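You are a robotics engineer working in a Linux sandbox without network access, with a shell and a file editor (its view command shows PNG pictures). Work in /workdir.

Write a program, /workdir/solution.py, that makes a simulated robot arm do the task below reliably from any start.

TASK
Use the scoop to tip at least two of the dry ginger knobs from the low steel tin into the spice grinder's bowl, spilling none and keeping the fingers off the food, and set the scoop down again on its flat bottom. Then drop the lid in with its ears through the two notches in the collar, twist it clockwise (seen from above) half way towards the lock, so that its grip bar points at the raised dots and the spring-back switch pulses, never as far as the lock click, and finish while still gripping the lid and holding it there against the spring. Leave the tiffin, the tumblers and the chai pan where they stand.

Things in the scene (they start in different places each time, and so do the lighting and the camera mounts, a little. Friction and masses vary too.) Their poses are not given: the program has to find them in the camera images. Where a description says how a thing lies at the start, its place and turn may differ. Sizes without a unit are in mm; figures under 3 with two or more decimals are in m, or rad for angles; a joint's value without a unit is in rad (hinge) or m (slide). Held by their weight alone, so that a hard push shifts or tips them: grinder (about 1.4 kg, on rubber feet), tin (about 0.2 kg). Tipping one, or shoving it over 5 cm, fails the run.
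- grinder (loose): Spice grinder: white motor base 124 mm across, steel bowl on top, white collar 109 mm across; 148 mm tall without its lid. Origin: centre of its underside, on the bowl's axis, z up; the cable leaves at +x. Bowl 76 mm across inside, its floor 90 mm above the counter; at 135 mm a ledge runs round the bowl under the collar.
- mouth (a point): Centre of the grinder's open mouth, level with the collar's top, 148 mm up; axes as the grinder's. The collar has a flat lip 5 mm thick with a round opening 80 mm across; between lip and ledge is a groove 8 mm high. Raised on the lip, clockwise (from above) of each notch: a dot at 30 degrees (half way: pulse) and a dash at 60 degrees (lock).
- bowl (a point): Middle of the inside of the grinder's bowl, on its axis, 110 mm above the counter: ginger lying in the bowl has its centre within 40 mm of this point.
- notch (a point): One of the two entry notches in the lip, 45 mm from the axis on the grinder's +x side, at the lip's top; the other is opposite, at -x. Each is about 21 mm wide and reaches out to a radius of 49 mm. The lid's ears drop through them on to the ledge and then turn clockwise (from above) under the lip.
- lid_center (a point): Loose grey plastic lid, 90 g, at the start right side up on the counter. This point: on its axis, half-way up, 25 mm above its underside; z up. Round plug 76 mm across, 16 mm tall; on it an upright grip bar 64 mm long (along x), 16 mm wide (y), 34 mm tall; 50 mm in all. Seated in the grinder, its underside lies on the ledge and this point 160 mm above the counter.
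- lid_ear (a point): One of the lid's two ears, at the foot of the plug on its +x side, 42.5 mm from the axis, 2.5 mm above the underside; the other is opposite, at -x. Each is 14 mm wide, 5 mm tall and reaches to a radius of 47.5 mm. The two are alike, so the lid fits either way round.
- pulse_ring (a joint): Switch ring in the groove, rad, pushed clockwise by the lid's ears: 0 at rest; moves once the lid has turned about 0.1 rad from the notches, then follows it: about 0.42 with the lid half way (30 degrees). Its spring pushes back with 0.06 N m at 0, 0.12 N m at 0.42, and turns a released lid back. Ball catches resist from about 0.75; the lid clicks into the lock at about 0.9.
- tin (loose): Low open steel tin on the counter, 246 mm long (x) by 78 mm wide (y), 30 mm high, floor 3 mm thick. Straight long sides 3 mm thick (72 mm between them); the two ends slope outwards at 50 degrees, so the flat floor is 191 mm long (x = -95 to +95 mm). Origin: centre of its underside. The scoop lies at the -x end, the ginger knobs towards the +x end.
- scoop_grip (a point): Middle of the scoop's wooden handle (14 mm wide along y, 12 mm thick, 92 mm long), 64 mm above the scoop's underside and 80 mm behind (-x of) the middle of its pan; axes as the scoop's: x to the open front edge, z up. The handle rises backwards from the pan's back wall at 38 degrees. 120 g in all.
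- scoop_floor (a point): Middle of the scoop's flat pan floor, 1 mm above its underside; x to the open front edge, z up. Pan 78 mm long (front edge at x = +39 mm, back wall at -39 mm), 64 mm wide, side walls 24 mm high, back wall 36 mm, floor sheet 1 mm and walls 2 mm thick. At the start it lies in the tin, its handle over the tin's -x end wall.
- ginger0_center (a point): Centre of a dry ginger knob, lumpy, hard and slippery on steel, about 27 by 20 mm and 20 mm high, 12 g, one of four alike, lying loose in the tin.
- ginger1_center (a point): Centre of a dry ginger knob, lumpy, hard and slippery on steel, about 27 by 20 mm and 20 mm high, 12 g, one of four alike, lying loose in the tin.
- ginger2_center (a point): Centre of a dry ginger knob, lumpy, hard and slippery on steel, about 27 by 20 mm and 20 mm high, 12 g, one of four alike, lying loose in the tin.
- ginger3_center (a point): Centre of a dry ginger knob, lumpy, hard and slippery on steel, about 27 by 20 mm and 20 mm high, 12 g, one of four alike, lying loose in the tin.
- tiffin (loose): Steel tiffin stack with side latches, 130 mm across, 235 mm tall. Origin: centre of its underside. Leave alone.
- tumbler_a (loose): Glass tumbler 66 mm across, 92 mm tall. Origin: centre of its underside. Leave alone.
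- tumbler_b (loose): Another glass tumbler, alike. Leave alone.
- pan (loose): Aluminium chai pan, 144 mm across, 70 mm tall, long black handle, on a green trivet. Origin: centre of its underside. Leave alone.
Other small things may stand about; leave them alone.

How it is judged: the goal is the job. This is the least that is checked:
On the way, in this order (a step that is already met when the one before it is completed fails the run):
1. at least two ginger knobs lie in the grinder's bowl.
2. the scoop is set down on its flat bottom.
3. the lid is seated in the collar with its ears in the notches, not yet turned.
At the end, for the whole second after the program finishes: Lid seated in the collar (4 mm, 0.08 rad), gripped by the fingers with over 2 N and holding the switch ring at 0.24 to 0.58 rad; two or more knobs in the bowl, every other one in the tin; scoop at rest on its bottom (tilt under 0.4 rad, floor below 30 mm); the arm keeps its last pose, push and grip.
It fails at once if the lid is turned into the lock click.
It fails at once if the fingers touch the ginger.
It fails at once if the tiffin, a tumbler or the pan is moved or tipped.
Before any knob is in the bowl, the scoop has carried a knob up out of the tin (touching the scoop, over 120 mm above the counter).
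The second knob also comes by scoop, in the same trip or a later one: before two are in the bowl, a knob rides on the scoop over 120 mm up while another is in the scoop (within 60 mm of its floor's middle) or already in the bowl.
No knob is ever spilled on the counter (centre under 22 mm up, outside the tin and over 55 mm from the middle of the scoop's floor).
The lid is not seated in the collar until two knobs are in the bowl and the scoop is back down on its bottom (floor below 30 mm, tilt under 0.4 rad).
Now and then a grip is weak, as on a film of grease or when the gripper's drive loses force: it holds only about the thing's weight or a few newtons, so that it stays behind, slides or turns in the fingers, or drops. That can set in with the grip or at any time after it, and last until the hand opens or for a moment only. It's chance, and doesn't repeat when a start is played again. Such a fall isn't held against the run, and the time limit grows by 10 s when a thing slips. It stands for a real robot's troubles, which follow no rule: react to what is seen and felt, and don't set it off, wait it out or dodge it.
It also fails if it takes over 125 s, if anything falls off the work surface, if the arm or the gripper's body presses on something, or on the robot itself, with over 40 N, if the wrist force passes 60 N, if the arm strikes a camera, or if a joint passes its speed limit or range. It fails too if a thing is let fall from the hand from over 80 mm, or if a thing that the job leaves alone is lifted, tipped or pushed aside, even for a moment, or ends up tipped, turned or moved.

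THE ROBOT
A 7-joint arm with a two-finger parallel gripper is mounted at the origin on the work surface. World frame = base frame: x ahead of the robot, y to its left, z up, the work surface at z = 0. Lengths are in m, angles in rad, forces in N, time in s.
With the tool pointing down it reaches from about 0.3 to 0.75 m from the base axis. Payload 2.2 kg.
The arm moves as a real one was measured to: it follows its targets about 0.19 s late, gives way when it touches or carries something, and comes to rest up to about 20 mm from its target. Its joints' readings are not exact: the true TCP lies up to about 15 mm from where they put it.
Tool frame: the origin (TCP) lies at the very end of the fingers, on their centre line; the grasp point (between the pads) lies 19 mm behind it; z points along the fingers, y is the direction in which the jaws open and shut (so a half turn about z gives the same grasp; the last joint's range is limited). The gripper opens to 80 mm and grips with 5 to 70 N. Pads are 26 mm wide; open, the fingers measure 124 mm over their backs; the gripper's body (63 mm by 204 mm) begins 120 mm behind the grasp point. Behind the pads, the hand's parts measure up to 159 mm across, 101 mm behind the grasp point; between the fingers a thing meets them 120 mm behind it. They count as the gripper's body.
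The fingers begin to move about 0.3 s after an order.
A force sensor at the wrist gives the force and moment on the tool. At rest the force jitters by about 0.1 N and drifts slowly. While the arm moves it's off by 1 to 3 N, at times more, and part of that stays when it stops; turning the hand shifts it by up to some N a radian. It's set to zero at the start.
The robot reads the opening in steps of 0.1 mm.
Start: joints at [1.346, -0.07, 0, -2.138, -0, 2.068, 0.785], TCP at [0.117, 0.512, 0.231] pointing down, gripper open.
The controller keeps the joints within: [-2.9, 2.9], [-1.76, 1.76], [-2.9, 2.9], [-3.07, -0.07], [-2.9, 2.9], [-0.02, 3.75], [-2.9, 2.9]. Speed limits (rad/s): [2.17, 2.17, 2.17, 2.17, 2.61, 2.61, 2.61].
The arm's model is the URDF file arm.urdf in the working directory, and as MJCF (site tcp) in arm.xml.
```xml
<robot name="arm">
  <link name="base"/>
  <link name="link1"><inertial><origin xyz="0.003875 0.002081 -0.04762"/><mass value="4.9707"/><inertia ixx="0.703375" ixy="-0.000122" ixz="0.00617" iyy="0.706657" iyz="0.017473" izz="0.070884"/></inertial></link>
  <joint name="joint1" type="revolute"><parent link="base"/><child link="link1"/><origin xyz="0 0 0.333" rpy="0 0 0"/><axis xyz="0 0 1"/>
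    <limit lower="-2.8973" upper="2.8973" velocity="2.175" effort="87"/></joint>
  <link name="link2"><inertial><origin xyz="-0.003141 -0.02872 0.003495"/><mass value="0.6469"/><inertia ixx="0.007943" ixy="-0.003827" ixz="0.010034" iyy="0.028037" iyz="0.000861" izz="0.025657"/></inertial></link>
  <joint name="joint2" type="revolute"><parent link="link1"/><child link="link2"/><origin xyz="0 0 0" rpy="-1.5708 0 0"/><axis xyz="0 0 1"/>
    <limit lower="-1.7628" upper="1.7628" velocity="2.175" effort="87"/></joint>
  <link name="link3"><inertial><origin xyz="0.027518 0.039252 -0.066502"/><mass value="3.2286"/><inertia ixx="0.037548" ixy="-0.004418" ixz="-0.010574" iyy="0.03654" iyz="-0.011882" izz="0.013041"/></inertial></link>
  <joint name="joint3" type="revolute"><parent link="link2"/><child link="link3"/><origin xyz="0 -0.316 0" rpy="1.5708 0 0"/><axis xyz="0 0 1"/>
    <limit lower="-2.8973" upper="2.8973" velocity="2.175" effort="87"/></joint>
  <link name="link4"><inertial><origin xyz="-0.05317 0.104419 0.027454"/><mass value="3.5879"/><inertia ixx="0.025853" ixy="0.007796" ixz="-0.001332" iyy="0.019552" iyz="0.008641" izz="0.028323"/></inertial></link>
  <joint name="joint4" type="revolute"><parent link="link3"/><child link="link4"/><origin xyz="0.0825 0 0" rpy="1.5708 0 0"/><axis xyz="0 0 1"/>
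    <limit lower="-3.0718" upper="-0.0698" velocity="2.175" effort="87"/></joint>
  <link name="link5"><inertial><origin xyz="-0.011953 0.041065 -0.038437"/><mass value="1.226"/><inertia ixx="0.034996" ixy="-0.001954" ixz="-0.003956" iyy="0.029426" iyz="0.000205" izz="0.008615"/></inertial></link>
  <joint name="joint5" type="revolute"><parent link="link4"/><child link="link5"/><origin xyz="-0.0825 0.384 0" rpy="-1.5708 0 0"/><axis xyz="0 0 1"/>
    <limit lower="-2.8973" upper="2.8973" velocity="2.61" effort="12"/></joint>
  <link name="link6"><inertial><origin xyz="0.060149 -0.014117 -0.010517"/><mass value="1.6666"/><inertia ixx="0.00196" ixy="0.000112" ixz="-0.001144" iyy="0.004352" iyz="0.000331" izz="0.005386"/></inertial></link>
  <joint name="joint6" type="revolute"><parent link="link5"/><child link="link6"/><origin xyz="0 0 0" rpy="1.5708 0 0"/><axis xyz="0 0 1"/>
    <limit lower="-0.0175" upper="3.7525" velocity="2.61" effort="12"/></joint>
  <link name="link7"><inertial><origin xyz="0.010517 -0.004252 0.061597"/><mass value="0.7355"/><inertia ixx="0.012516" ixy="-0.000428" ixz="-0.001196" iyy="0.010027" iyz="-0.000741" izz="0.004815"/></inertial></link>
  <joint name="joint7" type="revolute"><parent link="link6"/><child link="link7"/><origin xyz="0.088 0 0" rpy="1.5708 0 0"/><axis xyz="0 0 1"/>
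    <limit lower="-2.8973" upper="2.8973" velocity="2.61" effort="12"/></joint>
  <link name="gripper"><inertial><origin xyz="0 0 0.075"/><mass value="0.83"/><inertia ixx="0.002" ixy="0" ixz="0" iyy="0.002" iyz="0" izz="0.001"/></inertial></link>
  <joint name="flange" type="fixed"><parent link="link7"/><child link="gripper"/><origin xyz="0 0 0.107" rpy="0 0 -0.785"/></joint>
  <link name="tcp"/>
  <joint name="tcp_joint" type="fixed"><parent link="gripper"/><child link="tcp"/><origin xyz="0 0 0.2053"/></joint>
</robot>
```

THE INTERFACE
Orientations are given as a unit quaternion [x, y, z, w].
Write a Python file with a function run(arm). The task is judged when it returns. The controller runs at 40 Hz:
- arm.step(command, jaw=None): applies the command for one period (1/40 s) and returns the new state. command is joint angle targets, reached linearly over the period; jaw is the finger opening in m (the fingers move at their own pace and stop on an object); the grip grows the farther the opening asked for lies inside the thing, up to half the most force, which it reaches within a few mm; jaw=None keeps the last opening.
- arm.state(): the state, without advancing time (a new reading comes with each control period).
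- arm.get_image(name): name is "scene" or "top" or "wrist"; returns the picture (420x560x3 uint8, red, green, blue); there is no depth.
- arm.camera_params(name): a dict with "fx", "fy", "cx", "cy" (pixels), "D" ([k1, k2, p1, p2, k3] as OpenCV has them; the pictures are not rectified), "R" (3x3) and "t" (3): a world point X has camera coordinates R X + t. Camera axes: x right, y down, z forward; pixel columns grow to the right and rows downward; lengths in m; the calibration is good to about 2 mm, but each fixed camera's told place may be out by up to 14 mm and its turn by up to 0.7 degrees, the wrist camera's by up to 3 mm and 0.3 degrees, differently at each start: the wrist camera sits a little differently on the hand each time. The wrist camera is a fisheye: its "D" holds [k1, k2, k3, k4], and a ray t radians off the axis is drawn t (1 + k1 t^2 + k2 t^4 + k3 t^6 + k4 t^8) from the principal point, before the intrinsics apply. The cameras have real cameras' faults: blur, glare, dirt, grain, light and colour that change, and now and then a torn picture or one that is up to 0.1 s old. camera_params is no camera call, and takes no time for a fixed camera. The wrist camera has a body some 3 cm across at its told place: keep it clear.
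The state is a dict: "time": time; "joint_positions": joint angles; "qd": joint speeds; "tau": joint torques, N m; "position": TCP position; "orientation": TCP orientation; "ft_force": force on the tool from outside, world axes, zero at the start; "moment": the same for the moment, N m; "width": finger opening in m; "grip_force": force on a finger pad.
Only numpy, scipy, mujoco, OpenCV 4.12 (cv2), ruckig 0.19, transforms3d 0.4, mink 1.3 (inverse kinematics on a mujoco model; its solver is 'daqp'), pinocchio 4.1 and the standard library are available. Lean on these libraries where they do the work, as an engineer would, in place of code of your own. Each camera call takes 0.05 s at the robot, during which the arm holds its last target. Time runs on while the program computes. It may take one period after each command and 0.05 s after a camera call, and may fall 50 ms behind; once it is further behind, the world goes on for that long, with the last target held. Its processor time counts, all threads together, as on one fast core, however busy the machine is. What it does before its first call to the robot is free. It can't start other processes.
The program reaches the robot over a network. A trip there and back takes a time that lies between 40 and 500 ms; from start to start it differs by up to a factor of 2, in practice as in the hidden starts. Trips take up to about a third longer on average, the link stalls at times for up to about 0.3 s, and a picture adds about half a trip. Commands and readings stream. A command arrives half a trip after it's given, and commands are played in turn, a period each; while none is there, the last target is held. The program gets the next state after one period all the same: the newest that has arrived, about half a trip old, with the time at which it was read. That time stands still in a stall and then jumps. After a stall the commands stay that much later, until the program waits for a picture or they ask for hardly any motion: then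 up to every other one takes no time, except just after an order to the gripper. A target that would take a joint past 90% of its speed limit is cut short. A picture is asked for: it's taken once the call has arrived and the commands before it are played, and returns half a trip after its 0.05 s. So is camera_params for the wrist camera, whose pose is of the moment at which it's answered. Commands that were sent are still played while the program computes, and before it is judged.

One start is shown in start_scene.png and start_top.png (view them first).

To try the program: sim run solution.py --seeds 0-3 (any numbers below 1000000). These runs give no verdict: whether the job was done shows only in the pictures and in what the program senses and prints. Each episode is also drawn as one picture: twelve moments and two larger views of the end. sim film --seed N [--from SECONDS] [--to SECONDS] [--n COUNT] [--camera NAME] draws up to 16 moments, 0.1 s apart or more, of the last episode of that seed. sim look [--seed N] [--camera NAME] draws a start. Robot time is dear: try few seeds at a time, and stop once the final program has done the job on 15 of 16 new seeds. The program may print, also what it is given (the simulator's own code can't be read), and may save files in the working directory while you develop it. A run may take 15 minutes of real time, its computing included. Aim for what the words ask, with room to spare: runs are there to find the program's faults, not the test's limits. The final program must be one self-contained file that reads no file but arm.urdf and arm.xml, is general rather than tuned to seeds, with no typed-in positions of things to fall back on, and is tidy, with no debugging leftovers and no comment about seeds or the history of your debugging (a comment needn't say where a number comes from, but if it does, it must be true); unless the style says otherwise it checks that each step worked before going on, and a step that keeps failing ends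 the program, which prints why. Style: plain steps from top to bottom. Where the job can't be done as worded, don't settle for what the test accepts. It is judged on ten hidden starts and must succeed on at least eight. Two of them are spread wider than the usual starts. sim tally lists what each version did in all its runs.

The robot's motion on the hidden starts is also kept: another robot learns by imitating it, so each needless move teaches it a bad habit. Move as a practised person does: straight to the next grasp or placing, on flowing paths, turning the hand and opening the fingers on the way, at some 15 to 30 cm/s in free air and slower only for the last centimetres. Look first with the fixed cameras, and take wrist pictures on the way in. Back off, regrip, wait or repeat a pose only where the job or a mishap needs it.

View /workdir/start_scene.png

View /workdir/start_top.png

```bash
cd /workdir; ls -la; cat arm.xml; sim --help; nproc; python -V
```

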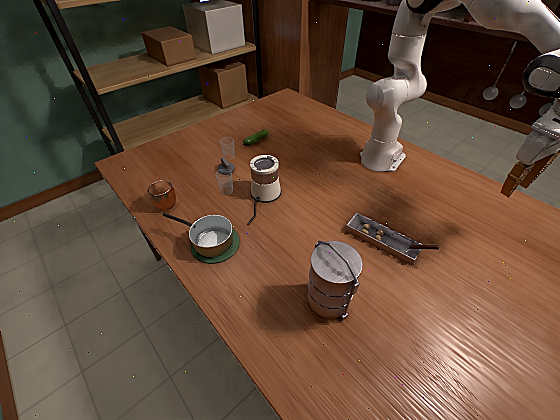

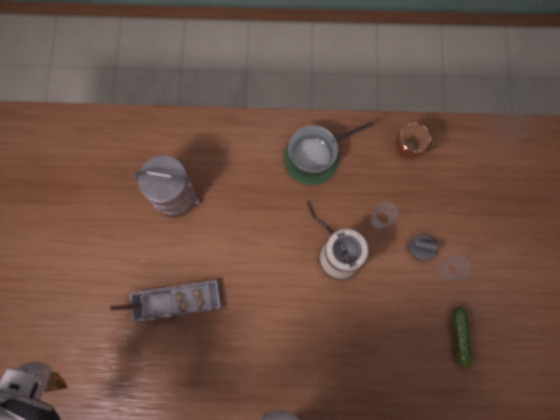

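```text
total 664
drwxr-xr-x  3 agent agent   4096 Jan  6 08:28 .
drwxr-xr-x 23 root  root    4096 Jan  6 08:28 ..
-rw-r--r--  1 agent agent   3568 Jan  1  1970 arm.urdf
-rw-r--r--  1 agent agent   2540 Jan  1  1970 arm.xml
drwxr-xr-x  2 agent agent   4096 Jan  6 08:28 pics
-rw-r--r--  1 agent agent 370233 Jan  1  1970 start_scene.png
-rw-r--r--  1 agent agent 284521 Jan  1  1970 start_top.png
<mujoco model="arm">
  <compiler angle="radian" eulerseq="XYZ"/>
  <worldbody>
    <body name="link1" pos="0 0 0.333" euler="0 0 0">
      <joint name="joint1" axis="0 0 1" range="-2.8973 2.8973" armature="0.0796"/>
      <inertial pos="0.003875 0.002081 -0.04762" mass="4.9707" fullinertia="0.703375 0.706657 0.070884 -0.000122 0.00617 0.017473"/>
      <body name="link2" pos="0 0 0" euler="-1.5708 0 0">
        <joint name="joint2" axis="0 0 1" range="-1.7628 1.7628" armature="0.0638"/>
        <inertial pos="-0.003141 -0.02872 0.003495" mass="0.6469" fullinertia="0.007943 0.028037 0.025657 -0.003827 0.010034 0.000861"/>
        <body name="link3" pos="0 -0.316 0" euler="1.5708 0 0">
          <joint name="joint3" axis="0 0 1" range="-2.8973 2.8973" armature="0.0486"/>
          <inertial pos="0.027518 0.039252 -0.066502" mass="3.2286" fullinertia="0.037548 0.03654 0.013041 -0.004418 -0.010574 -0.011882"/>
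          <body name="link4" pos="0.0825 0 0" euler="1.5708 0 0">
            <joint name="joint4" axis="0 0 1" range="-3.0718 -0.0698" armature="0.003"/>
            <inertial pos="-0.05317 0.104419 0.027454" mass="3.5879" fullinertia="0.025853 0.019552 0.028323 0.007796 -0.001332 0.008641"/>
            <body name="link5" pos="-0.0825 0.384 0" euler="-1.5708 0 0">
              <joint name="joint5" axis="0 0 1" range="-2.8973 2.8973" armature="0.0366"/>
              <inertial pos="-0.011953 0.041065 -0.038437" mass="1.226" fullinertia="0.034996 0.029426 0.008615 -0.001954 -0.003956 0.000205"/>
              <body name="link6" pos="0 0 0" euler="1.5708 0 0">
                <joint name="joint6" axis="0 0 1" range="-0.0175 3.7525" armature="0.018"/>
                <inertial pos="0.060149 -0.014117 -0.010517" mass="1.6666" fullinertia="0.00196 0.004352 0.005386 0.000112 -0.001144 0.000331"/>
                <body name="link7" pos="0.088 0 0" euler="1.5708 0 0">
                  <joint name="joint7" axis="0 0 1" range="-2.8973 2.8973" armature="0.0182"/>
                  <inertial pos="0.010517 -0.004252 0.061597" mass="0.7355" fullinertia="0.012516 0.010027 0.004815 -0.000428 -0.001196 -0.000741"/>
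                  <body name="gripper" pos="0 0 0.107" euler="0 0 -0.785">
                    <inertial pos="0 0 0.075" mass="0.83" diaginertia="0.002 0.002 0.001"/>
                    <site name="tcp" pos="0 0 0.2053"/>
                  </body>
                </body>
              </body>
            </body>
          </body>
        </body>
      </body>
    </body>
  </worldbody>
</mujoco>usage: sim [-h] {run,look,film,tally} ...

positional arguments:
  {run,look,film,tally}

options:
  -h, --help            show this help message and exit
4
Python 3.13.15
```

```bash
cd /workdir; for c in run look film tally; do sim $c --help; done; ls pics; sim tally; pip list 2>/dev/null
```

```text
usage: sim run [-h] [--seeds SEEDS] [--film] program

positional arguments:
  program

options:
  -h, --help     show this help message and exit
  --seeds SEEDS
  --film
usage: sim look [-h] [--seed SEED] [--camera CAMERA]

options:
  -h, --help       show this help message and exit
  --seed SEED
  --camera CAMERA
usage: sim film [-h] [--seed SEED] [--from START] [--to STOP] [--n N]
                [--camera CAMERA]

options:
  -h, --help       show this help message and exit
  --seed SEED
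  --from START
  --to STOP
  --n N
  --camera CAMERA
usage: sim tally [-h] [program]

positional arguments:
  program

options:
  -h, --help  show this help message and exit
no runs yet
```

```bash
cd /workdir; for s in 0 1 2 3; do sim look --seed $s; done; sim look --seed 0 --camera wrist; ls -la pics
```

```text
picture: /workdir/pics/look_1.png
picture: /workdir/pics/look_2.png
picture: /workdir/pics/look_3.png
picture: /workdir/pics/look_4.png
picture: /workdir/pics/look_5.png
total 2024
drwxr-xr-x 2 agent agent   4096 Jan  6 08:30 .
drwxr-xr-x 3 agent agent   4096 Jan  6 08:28 ..
-rw-r--r-- 1 agent agent 588641 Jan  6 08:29 look_1.png
-rw-r--r-- 1 agent agent 399285 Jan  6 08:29 look_2.png
-rw-r--r-- 1 agent agent 365370 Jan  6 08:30 look_3.png
-rw-r--r-- 1 agent agent 369429 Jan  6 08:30 look_4.png
-rw-r--r-- 1 agent agent 330158 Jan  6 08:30 look_5.png
```

View /workdir/pics/look_1.png

View /workdir/pics/look_2.png

View /workdir/pics/look_5.png

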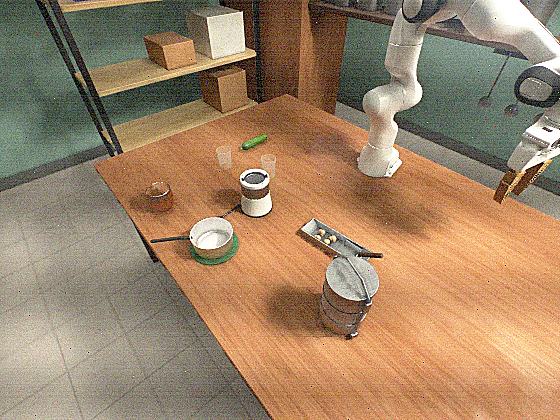

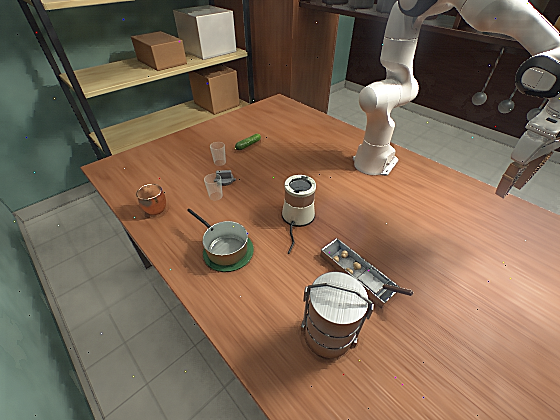

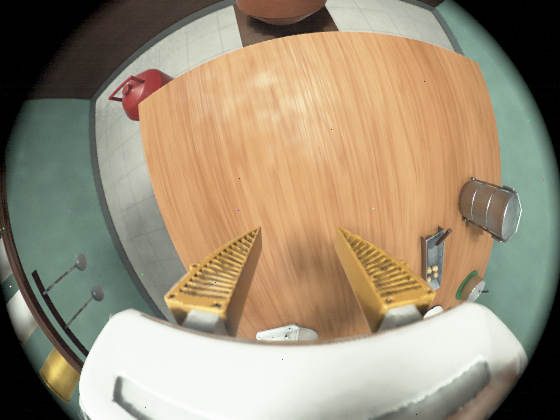

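```bash
cd /workdir; mkdir -p dev data; cat > dev/probe0.py <<'E'
import numpy as np, pickle, time, os
def run(arm):
    d={}
    s=arm.state(); print(s)
    for n in ['top','scene','wrist']:
        d[n]=arm.get_image(n); d[n+'_p']=arm.camera_params(n); print(n,d[n+'_p'],arm.state()['time'])
    d['s']=arm.state()
    d['top2']=arm.get_image('top')
    k=len(os.listdir('/workdir/data'))
    fn='/workdir/data/p0_%d.pkl'%time.time_ns()
    pickle.dump(d,open(fn,'wb')); print(fn)
E
time sim run dev/probe0.py --seeds 0-3; ls data
```

```text
seed 0: ran (3.02 s)
  peaks (forces smoothed over 0.04 s; joint_speed as a share of its limit): {'wrist_N': 0.03, 'joint_speed': 0.0}
  printed:
    {'time': 0.0, 'joint_positions': array([ 1.34598649e+00, -6.64581769e-02,  2.61041115e-05, -2.13847050e+00,
           -1.88834887e-07,  2.06797151e+00,  7.85025856e-01]), 'qd': array([-0.00077604,  0.00026728, -0.00063592,  0.00032739,  0.00024397,
            0.0013994 ,  0.00021307]), 'tau': array([ -0.05099752, -28.50437867,  -0.04103538,  23.00120864,
             0.54988324,   2.4926318 ,   0.03648969]), 'position': array([0.11690408, 0.51128339, 0.2289715 ]), 'orientation': array([ 0.78195771,  0.62332821, -0.00157925,  0.00126016]), 'ft_force': array([0., 0., 0.]), 'moment': array([-0.00234119, -0.00151437, -0.00352152]), 'grip_force': 0.0, 'width': 0.08052000000000001}
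    top {'fx': 529.8125, 'fy': 529.8125, 'cx': 276.08750000000003, 'cy': 217.11249999999998, 'D': array([0.0188, 0.    , 0.    , 0.    , 0.    ]), 'R': array([[-0.02632939, -0.99964908, -0.0029129 ],
           [-0.97446646,  0.02631587, -0.22298563],
           [ 0.22298404, -0.00303255, -0.97481738]]), 't': array([-5.29359453e-04,  6.06151427e-01,  1.41728425e+00])} 0.2583
    scene {'fx': 290.65555555555557, 'fy': 290.65555555555557, 'cx': 279.5, 'cy': 209.5, 'D': array([ 0.001 , -0.0002,  0.    ,  0.    ,  0.    ]), 'R': array([[-0.74957605,  0.66177187,  0.01391922],
           [ 0.45491391,  0.53031953, -0.71541214],
           [-0.48082126, -0.52992376, -0.69856404]]), 't': array([ 0.42815029, -0.18609608,  1.37357471])} 0.6583
    wrist {'fx': 187.1625, 'fy': 187.4775, 'cx': 292.49375000000003, 'cy': 209.80625, 'D': array([-0.01837, -0.00676,  0.00144, -0.0001 ]), 'R': array([[ 9.75032473e-01, -2.22060540e-01, -8.90326415e-04],
           [-2.13425564e-01, -9.38209899e-01,  2.72418270e-01],
           [-6.13286611e-02, -2.65426641e-01, -9.62178514e-01]]), 't': array([0.0051637 , 0.4690868 , 0.56268387])} 1.2583
    /workdir/data/p0_1799224240097026470.pkl
seed 1: ran (3.22 s)
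  peaks (forces smoothed over 0.04 s; joint_speed as a share of its limit): {'wrist_N': 0.03, 'joint_speed': 0.0}
  printed:
    {'time': 0.0, 'joint_positions': array([ 1.34600294e+00, -6.64430973e-02,  3.15715890e-06, -2.13848688e+00,
            4.45929641e-06,  2.06801503e+00,  7.84993333e-01]), 'qd': array([-0.00066166,  0.00055776,  0.00085634,  0.00100404,  0.00034215,
            0.0008057 ,  0.00043716]), 'tau': array([-4.37826039e-02, -2.84506929e+01, -1.52266616e-02,  2.30651156e+01,
            5.97705861e-01,  2.51325091e+00,  3.56491157e-02]), 'position': array([0.11690729, 0.51128787, 0.22895978]), 'orientation': array([ 0.78195029,  0.62333754, -0.00157631,  0.00125418]), 'ft_force': array([0., 0., 0.]), 'moment': array([ 0.00347507, -0.00795081,  0.00235233]), 'grip_force': 0.0, 'width': 0.08052000000000001}
    top {'fx': 529.8125, 'fy': 529.8125, 'cx': 276.08750000000003, 'cy': 217.11249999999998, 'D': array([0.0188, 0.    , 0.    , 0.    , 0.    ]), 'R': array([[-0.03450765, -0.99928977, -0.01513856],
           [-0.9727009 ,  0.03705995, -0.2290841 ],
           [ 0.22948243,  0.00682014, -0.97328891]]), 't': array([0.03312423, 0.5912606 , 1.43381108])} 0.2833
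    scene {'fx': 290.65555555555557, 'fy': 290.65555555555557, 'cx': 279.5, 'cy': 209.5, 'D': array([ 0.001 , -0.0002,  0.    ,  0.    ,  0.    ]), 'R': array([[-0.73164535,  0.68164646,  0.00729277],
           [ 0.46956046,  0.51170054, -0.71949672],
           [-0.49417411, -0.52299204, -0.69445755]]), 't': array([ 0.42159089, -0.21454206,  1.34181796])} 0.7167
    wrist {'fx': 187.1625, 'fy': 187.4775, 'cx': 292.49375000000003, 'cy': 209.80625, 'D': array([-0.01837, -0.00676,  0.00144, -0.0001 ]), 'R': array([[ 9.75032493e-01, -2.22060455e-01, -8.90137354e-04],
           [-2.13425527e-01, -9.38209885e-01,  2.72418347e-01],
           [-6.13284777e-02, -2.65426762e-01, -9.62178493e-01]]), 't': array([0.00516467, 0.4690869 , 0.56268363])} 1.3917
    /workdir/data/p0_1799224240294824655.pkl
seed 2: ran (3.21 s)
  peaks (forces smoothed over 0.04 s; joint_speed as a share of its limit): {'wrist_N': 0.03, 'joint_speed': 0.0}
  printed:
    {'time': 0.0, 'joint_positions': array([ 1.34602509e+00, -6.64425341e-02,  1.37398847e-05, -2.13847203e+00,
           -1.34425631e-05,  2.06802823e+00,  7.85004299e-01]), 'qd': array([ 0.0004937 ,  0.00086983,  0.00048058, -0.00024283,  0.0002456 ,
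            0.0004066 ,  0.00019538]), 'tau': array([-5.19660278e-02, -2.84999703e+01, -9.54643268e-02,  2.30006231e+01,
            5.64591033e-01,  2.49627538e+00, -2.15799840e-02]), 'position': array([0.11689701, 0.51130086, 0.22896751]), 'orientation': array([ 0.78194086,  0.62334941, -0.00156042,  0.00125207]), 'ft_force': array([0., 0., 0.]), 'moment': array([ 0.00087519,  0.0045659 , -0.00248676]), 'grip_force': 0.0, 'width': 0.08052000000000001}
    top {'fx': 529.8125, 'fy': 529.8125, 'cx': 276.08750000000003, 'cy': 217.11249999999998, 'D': array([0.0188, 0.    , 0.    , 0.    , 0.    ]), 'R': array([[-7.47740068e-02, -9.97200372e-01,  5.15074832e-04],
           [-9.70310830e-01,  7.26385640e-02, -2.30695756e-01],
           [ 2.30012480e-01, -1.77498287e-02, -9.73025798e-01]]), 't': array([0.0335677 , 0.61331584, 1.44316585])} 0.275
    scene {'fx': 290.65555555555557, 'fy': 290.65555555555557, 'cx': 279.5, 'cy': 209.5, 'D': array([ 0.001 , -0.0002,  0.    ,  0.    ,  0.    ]), 'R': array([[-0.74444364,  0.66753258, -0.01428024],
           [ 0.46749433,  0.50584885, -0.72495931],
           [-0.47671031, -0.54636728, -0.68864365]]), 't': array([ 0.44642162, -0.20865095,  1.36959215])} 0.6917
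    wrist {'fx': 187.1625, 'fy': 187.4775, 'cx': 292.49375000000003, 'cy': 209.80625, 'D': array([-0.01837, -0.00676,  0.00144, -0.0001 ]), 'R': array([[ 9.75032442e-01, -2.22060678e-01, -8.90293270e-04],
           [-2.13425697e-01, -9.38209829e-01,  2.72418406e-01],
           [-6.13286978e-02, -2.65426772e-01, -9.62178476e-01]]), 't': array([0.00516281, 0.46908613, 0.56268465])} 1.35
    /workdir/data/p0_1799224240187873999.pkl
seed 3: ran (3.23 s)
  peaks (forces smoothed over 0.04 s; joint_speed as a share of its limit): {'wrist_N': 0.03, 'joint_speed': 0.0}
  printed:
    {'time': 0.0, 'joint_positions': array([ 1.34600913e+00, -6.64454948e-02, -2.69455012e-06, -2.13847390e+00,
            2.66050087e-05,  2.06800636e+00,  7.85009487e-01]), 'qd': array([ 8.54214637e-05,  1.02420063e-03, -1.42505279e-04, -6.07150817e-05,
           -1.33341026e-04, -2.63915604e-04,  9.33815113e-05]), 'tau': array([ 2.53904735e-03, -2.84770447e+01, -6.74355649e-02,  2.29515944e+01,
            5.63195300e-01,  2.52743597e+00,  4.68535706e-02]), 'position': array([0.11690274, 0.51129204, 0.2289663 ]), 'orientation': array([ 0.78195852,  0.62332722, -0.00157986,  0.00124435]), 'ft_force': array([0., 0., 0.]), 'moment': array([-0.00231281, -0.00321523, -0.00491664]), 'grip_force': 0.0, 'width': 0.08052000000000001}
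    top {'fx': 529.8125, 'fy': 529.8125, 'cx': 276.08750000000003, 'cy': 217.11249999999998, 'D': array([0.0188, 0.    , 0.    , 0.    , 0.    ]), 'R': array([[ 0.07531064, -0.9970832 ,  0.01238515],
           [-0.97641521, -0.0762585 , -0.20198509],
           [ 0.20234041,  0.00311858, -0.97931028]]), 't': array([-0.04180902,  0.58313755,  1.45676959])} 0.3083
    scene {'fx': 290.65555555555557, 'fy': 290.65555555555557, 'cx': 279.5, 'cy': 209.5, 'D': array([ 0.001 , -0.0002,  0.    ,  0.    ,  0.    ]), 'R': array([[-0.74418604,  0.66791157, -0.00901542],
           [ 0.46643945,  0.50995033, -0.722762  ],
           [-0.47814368, -0.54207453, -0.69103822]]), 't': array([ 0.45221185, -0.20410205,  1.36543367])} 0.7167
    wrist {'fx': 187.1625, 'fy': 187.4775, 'cx': 292.49375000000003, 'cy': 209.80625, 'D': array([-0.01837, -0.00676,  0.00144, -0.0001 ]), 'R': array([[ 9.75032493e-01, -2.22060455e-01, -8.90137354e-04],
           [-2.13425527e-01, -9.38209885e-01,  2.72418347e-01],
           [-6.13284777e-02, -2.65426762e-01, -9.62178493e-01]]), 't': array([0.00516313, 0.46908697, 0.56268355])} 1.3917
    /workdir/data/p0_1799224240110131671.pkl
4 run
p0_1799224240097026470.pkl
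p0_1799224240110131671.pkl
p0_1799224240187873999.pkl
p0_1799224240294824655.pkl

real	0m9.897s
user	0m0.029s
sys	0m0.008s
```

```bash
cd /workdir; cat > dev/v0.py <<'E'
import pickle,glob,cv2,numpy as np
from scipy.spatial.transform import Rotation as Ro
fs=sorted(glob.glob('data/p0*'))
ds=[pickle.load(open(f,'rb')) for f in fs]
ims=[cv2.resize(d['top'][90:400,60:540,::-1],None,fx=2,fy=2,interpolation=cv2.INTER_CUBIC) for d in ds]
cv2.imwrite('pics/a.png',np.vstack([np.hstack(ims[:2]),np.hstack(ims[2:])]))
d=ds[0];p=d['wrist_p'];s=d['s'];R=Ro.from_quat(s['orientation']).as_matrix()
print(R.T@p['R'].T, R.T@(-p['R'].T@p['t']-s['position']))
for d in ds:
  for n in['top','scene']: p=d[n+'_p'];print(n,-p['R'].T@p['t'])
E
python dev/v0.py
```

View /workdir/pics/a.png

```text
[[ 8.69408429e-04 -9.63267903e-01 -2.68540856e-01]
 [ 9.99999230e-01  1.07514481e-03 -6.19066797e-04]
 [ 8.85047483e-04 -2.68540111e-01  9.63268096e-01]] [ 0.07939951 -0.00530956 -0.18497073]
top [ 0.27462854 -0.01218259  1.51675483]
scene [1.06603283 0.54324244 0.82043499]
top [ 0.27776968 -0.00176092  1.54493234]
scene [1.08460448 0.54221121 0.80012652]
top [0.26567084 0.01453929 1.54570967]
scene [1.08277757 0.5558452  0.7982725 ]
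top [2.47228302e-01 1.40983169e-03 1.53146227e+00]
scene [1.07228717 0.52416546 0.77439873]
```

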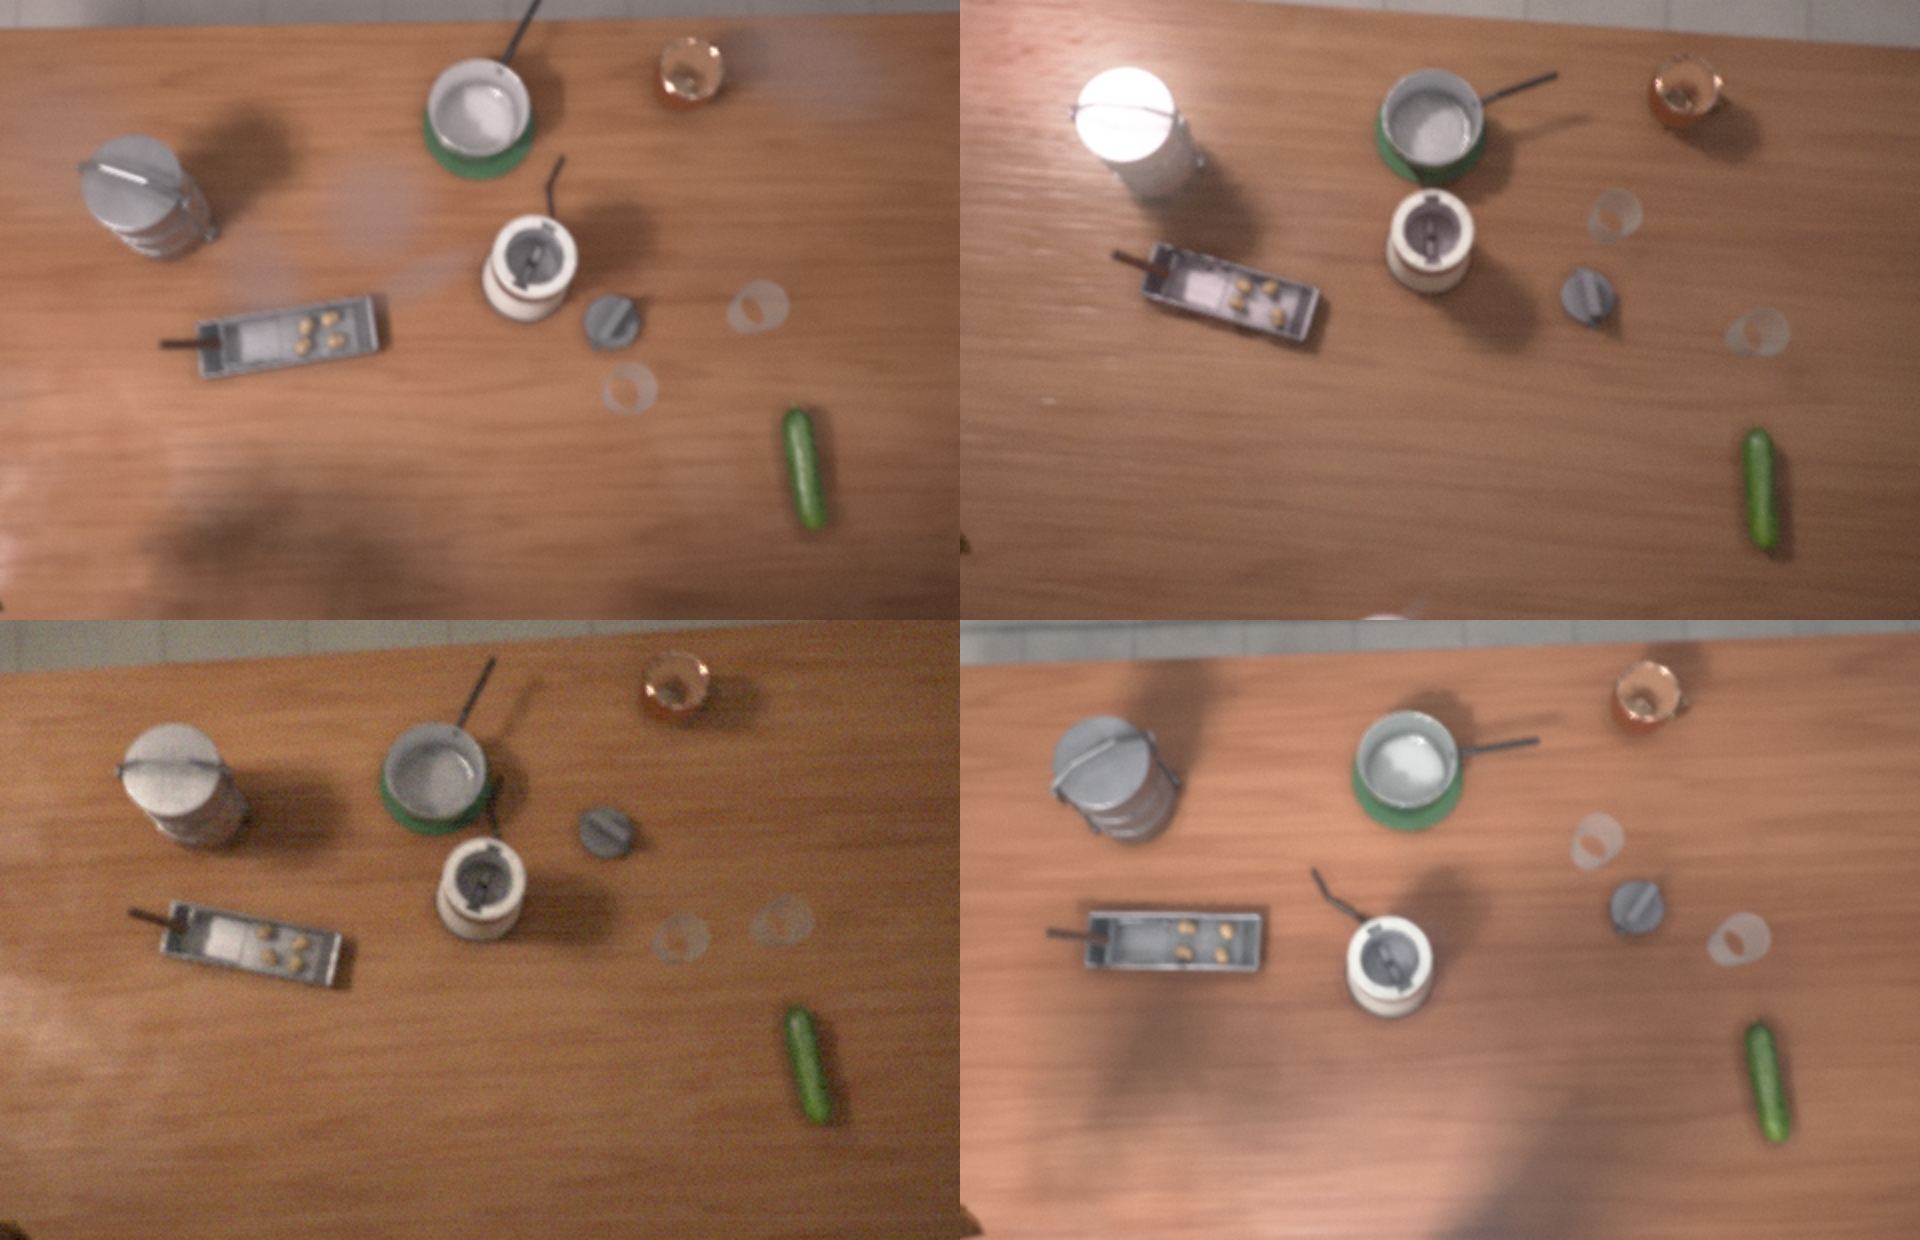

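```bash
cd /workdir; mkdir -p data/look; time (for s in $(seq 4 43); do f=$(sim look --seed $s --camera top | awk '{print $2}'); mv $f data/look/top_$s.png; done)
cat > dev/v1.py <<'E'
import cv2,numpy as np
ims=[cv2.imread(f'data/look/top_{s}.png')[90:380,60:540] for s in range(4,44)]
for k in range(2):
  cv2.imwrite(f'pics/a{k}.png',np.vstack([np.hstack(ims[k*20+i*4:k*20+i*4+4]) for i in range(5)]))
E
python dev/v1.py
```

View /workdir/pics/a0.png

View /workdir/pics/a1.png

```text

real	2m52.697s
user	0m1.482s
sys	0m0.528s
```

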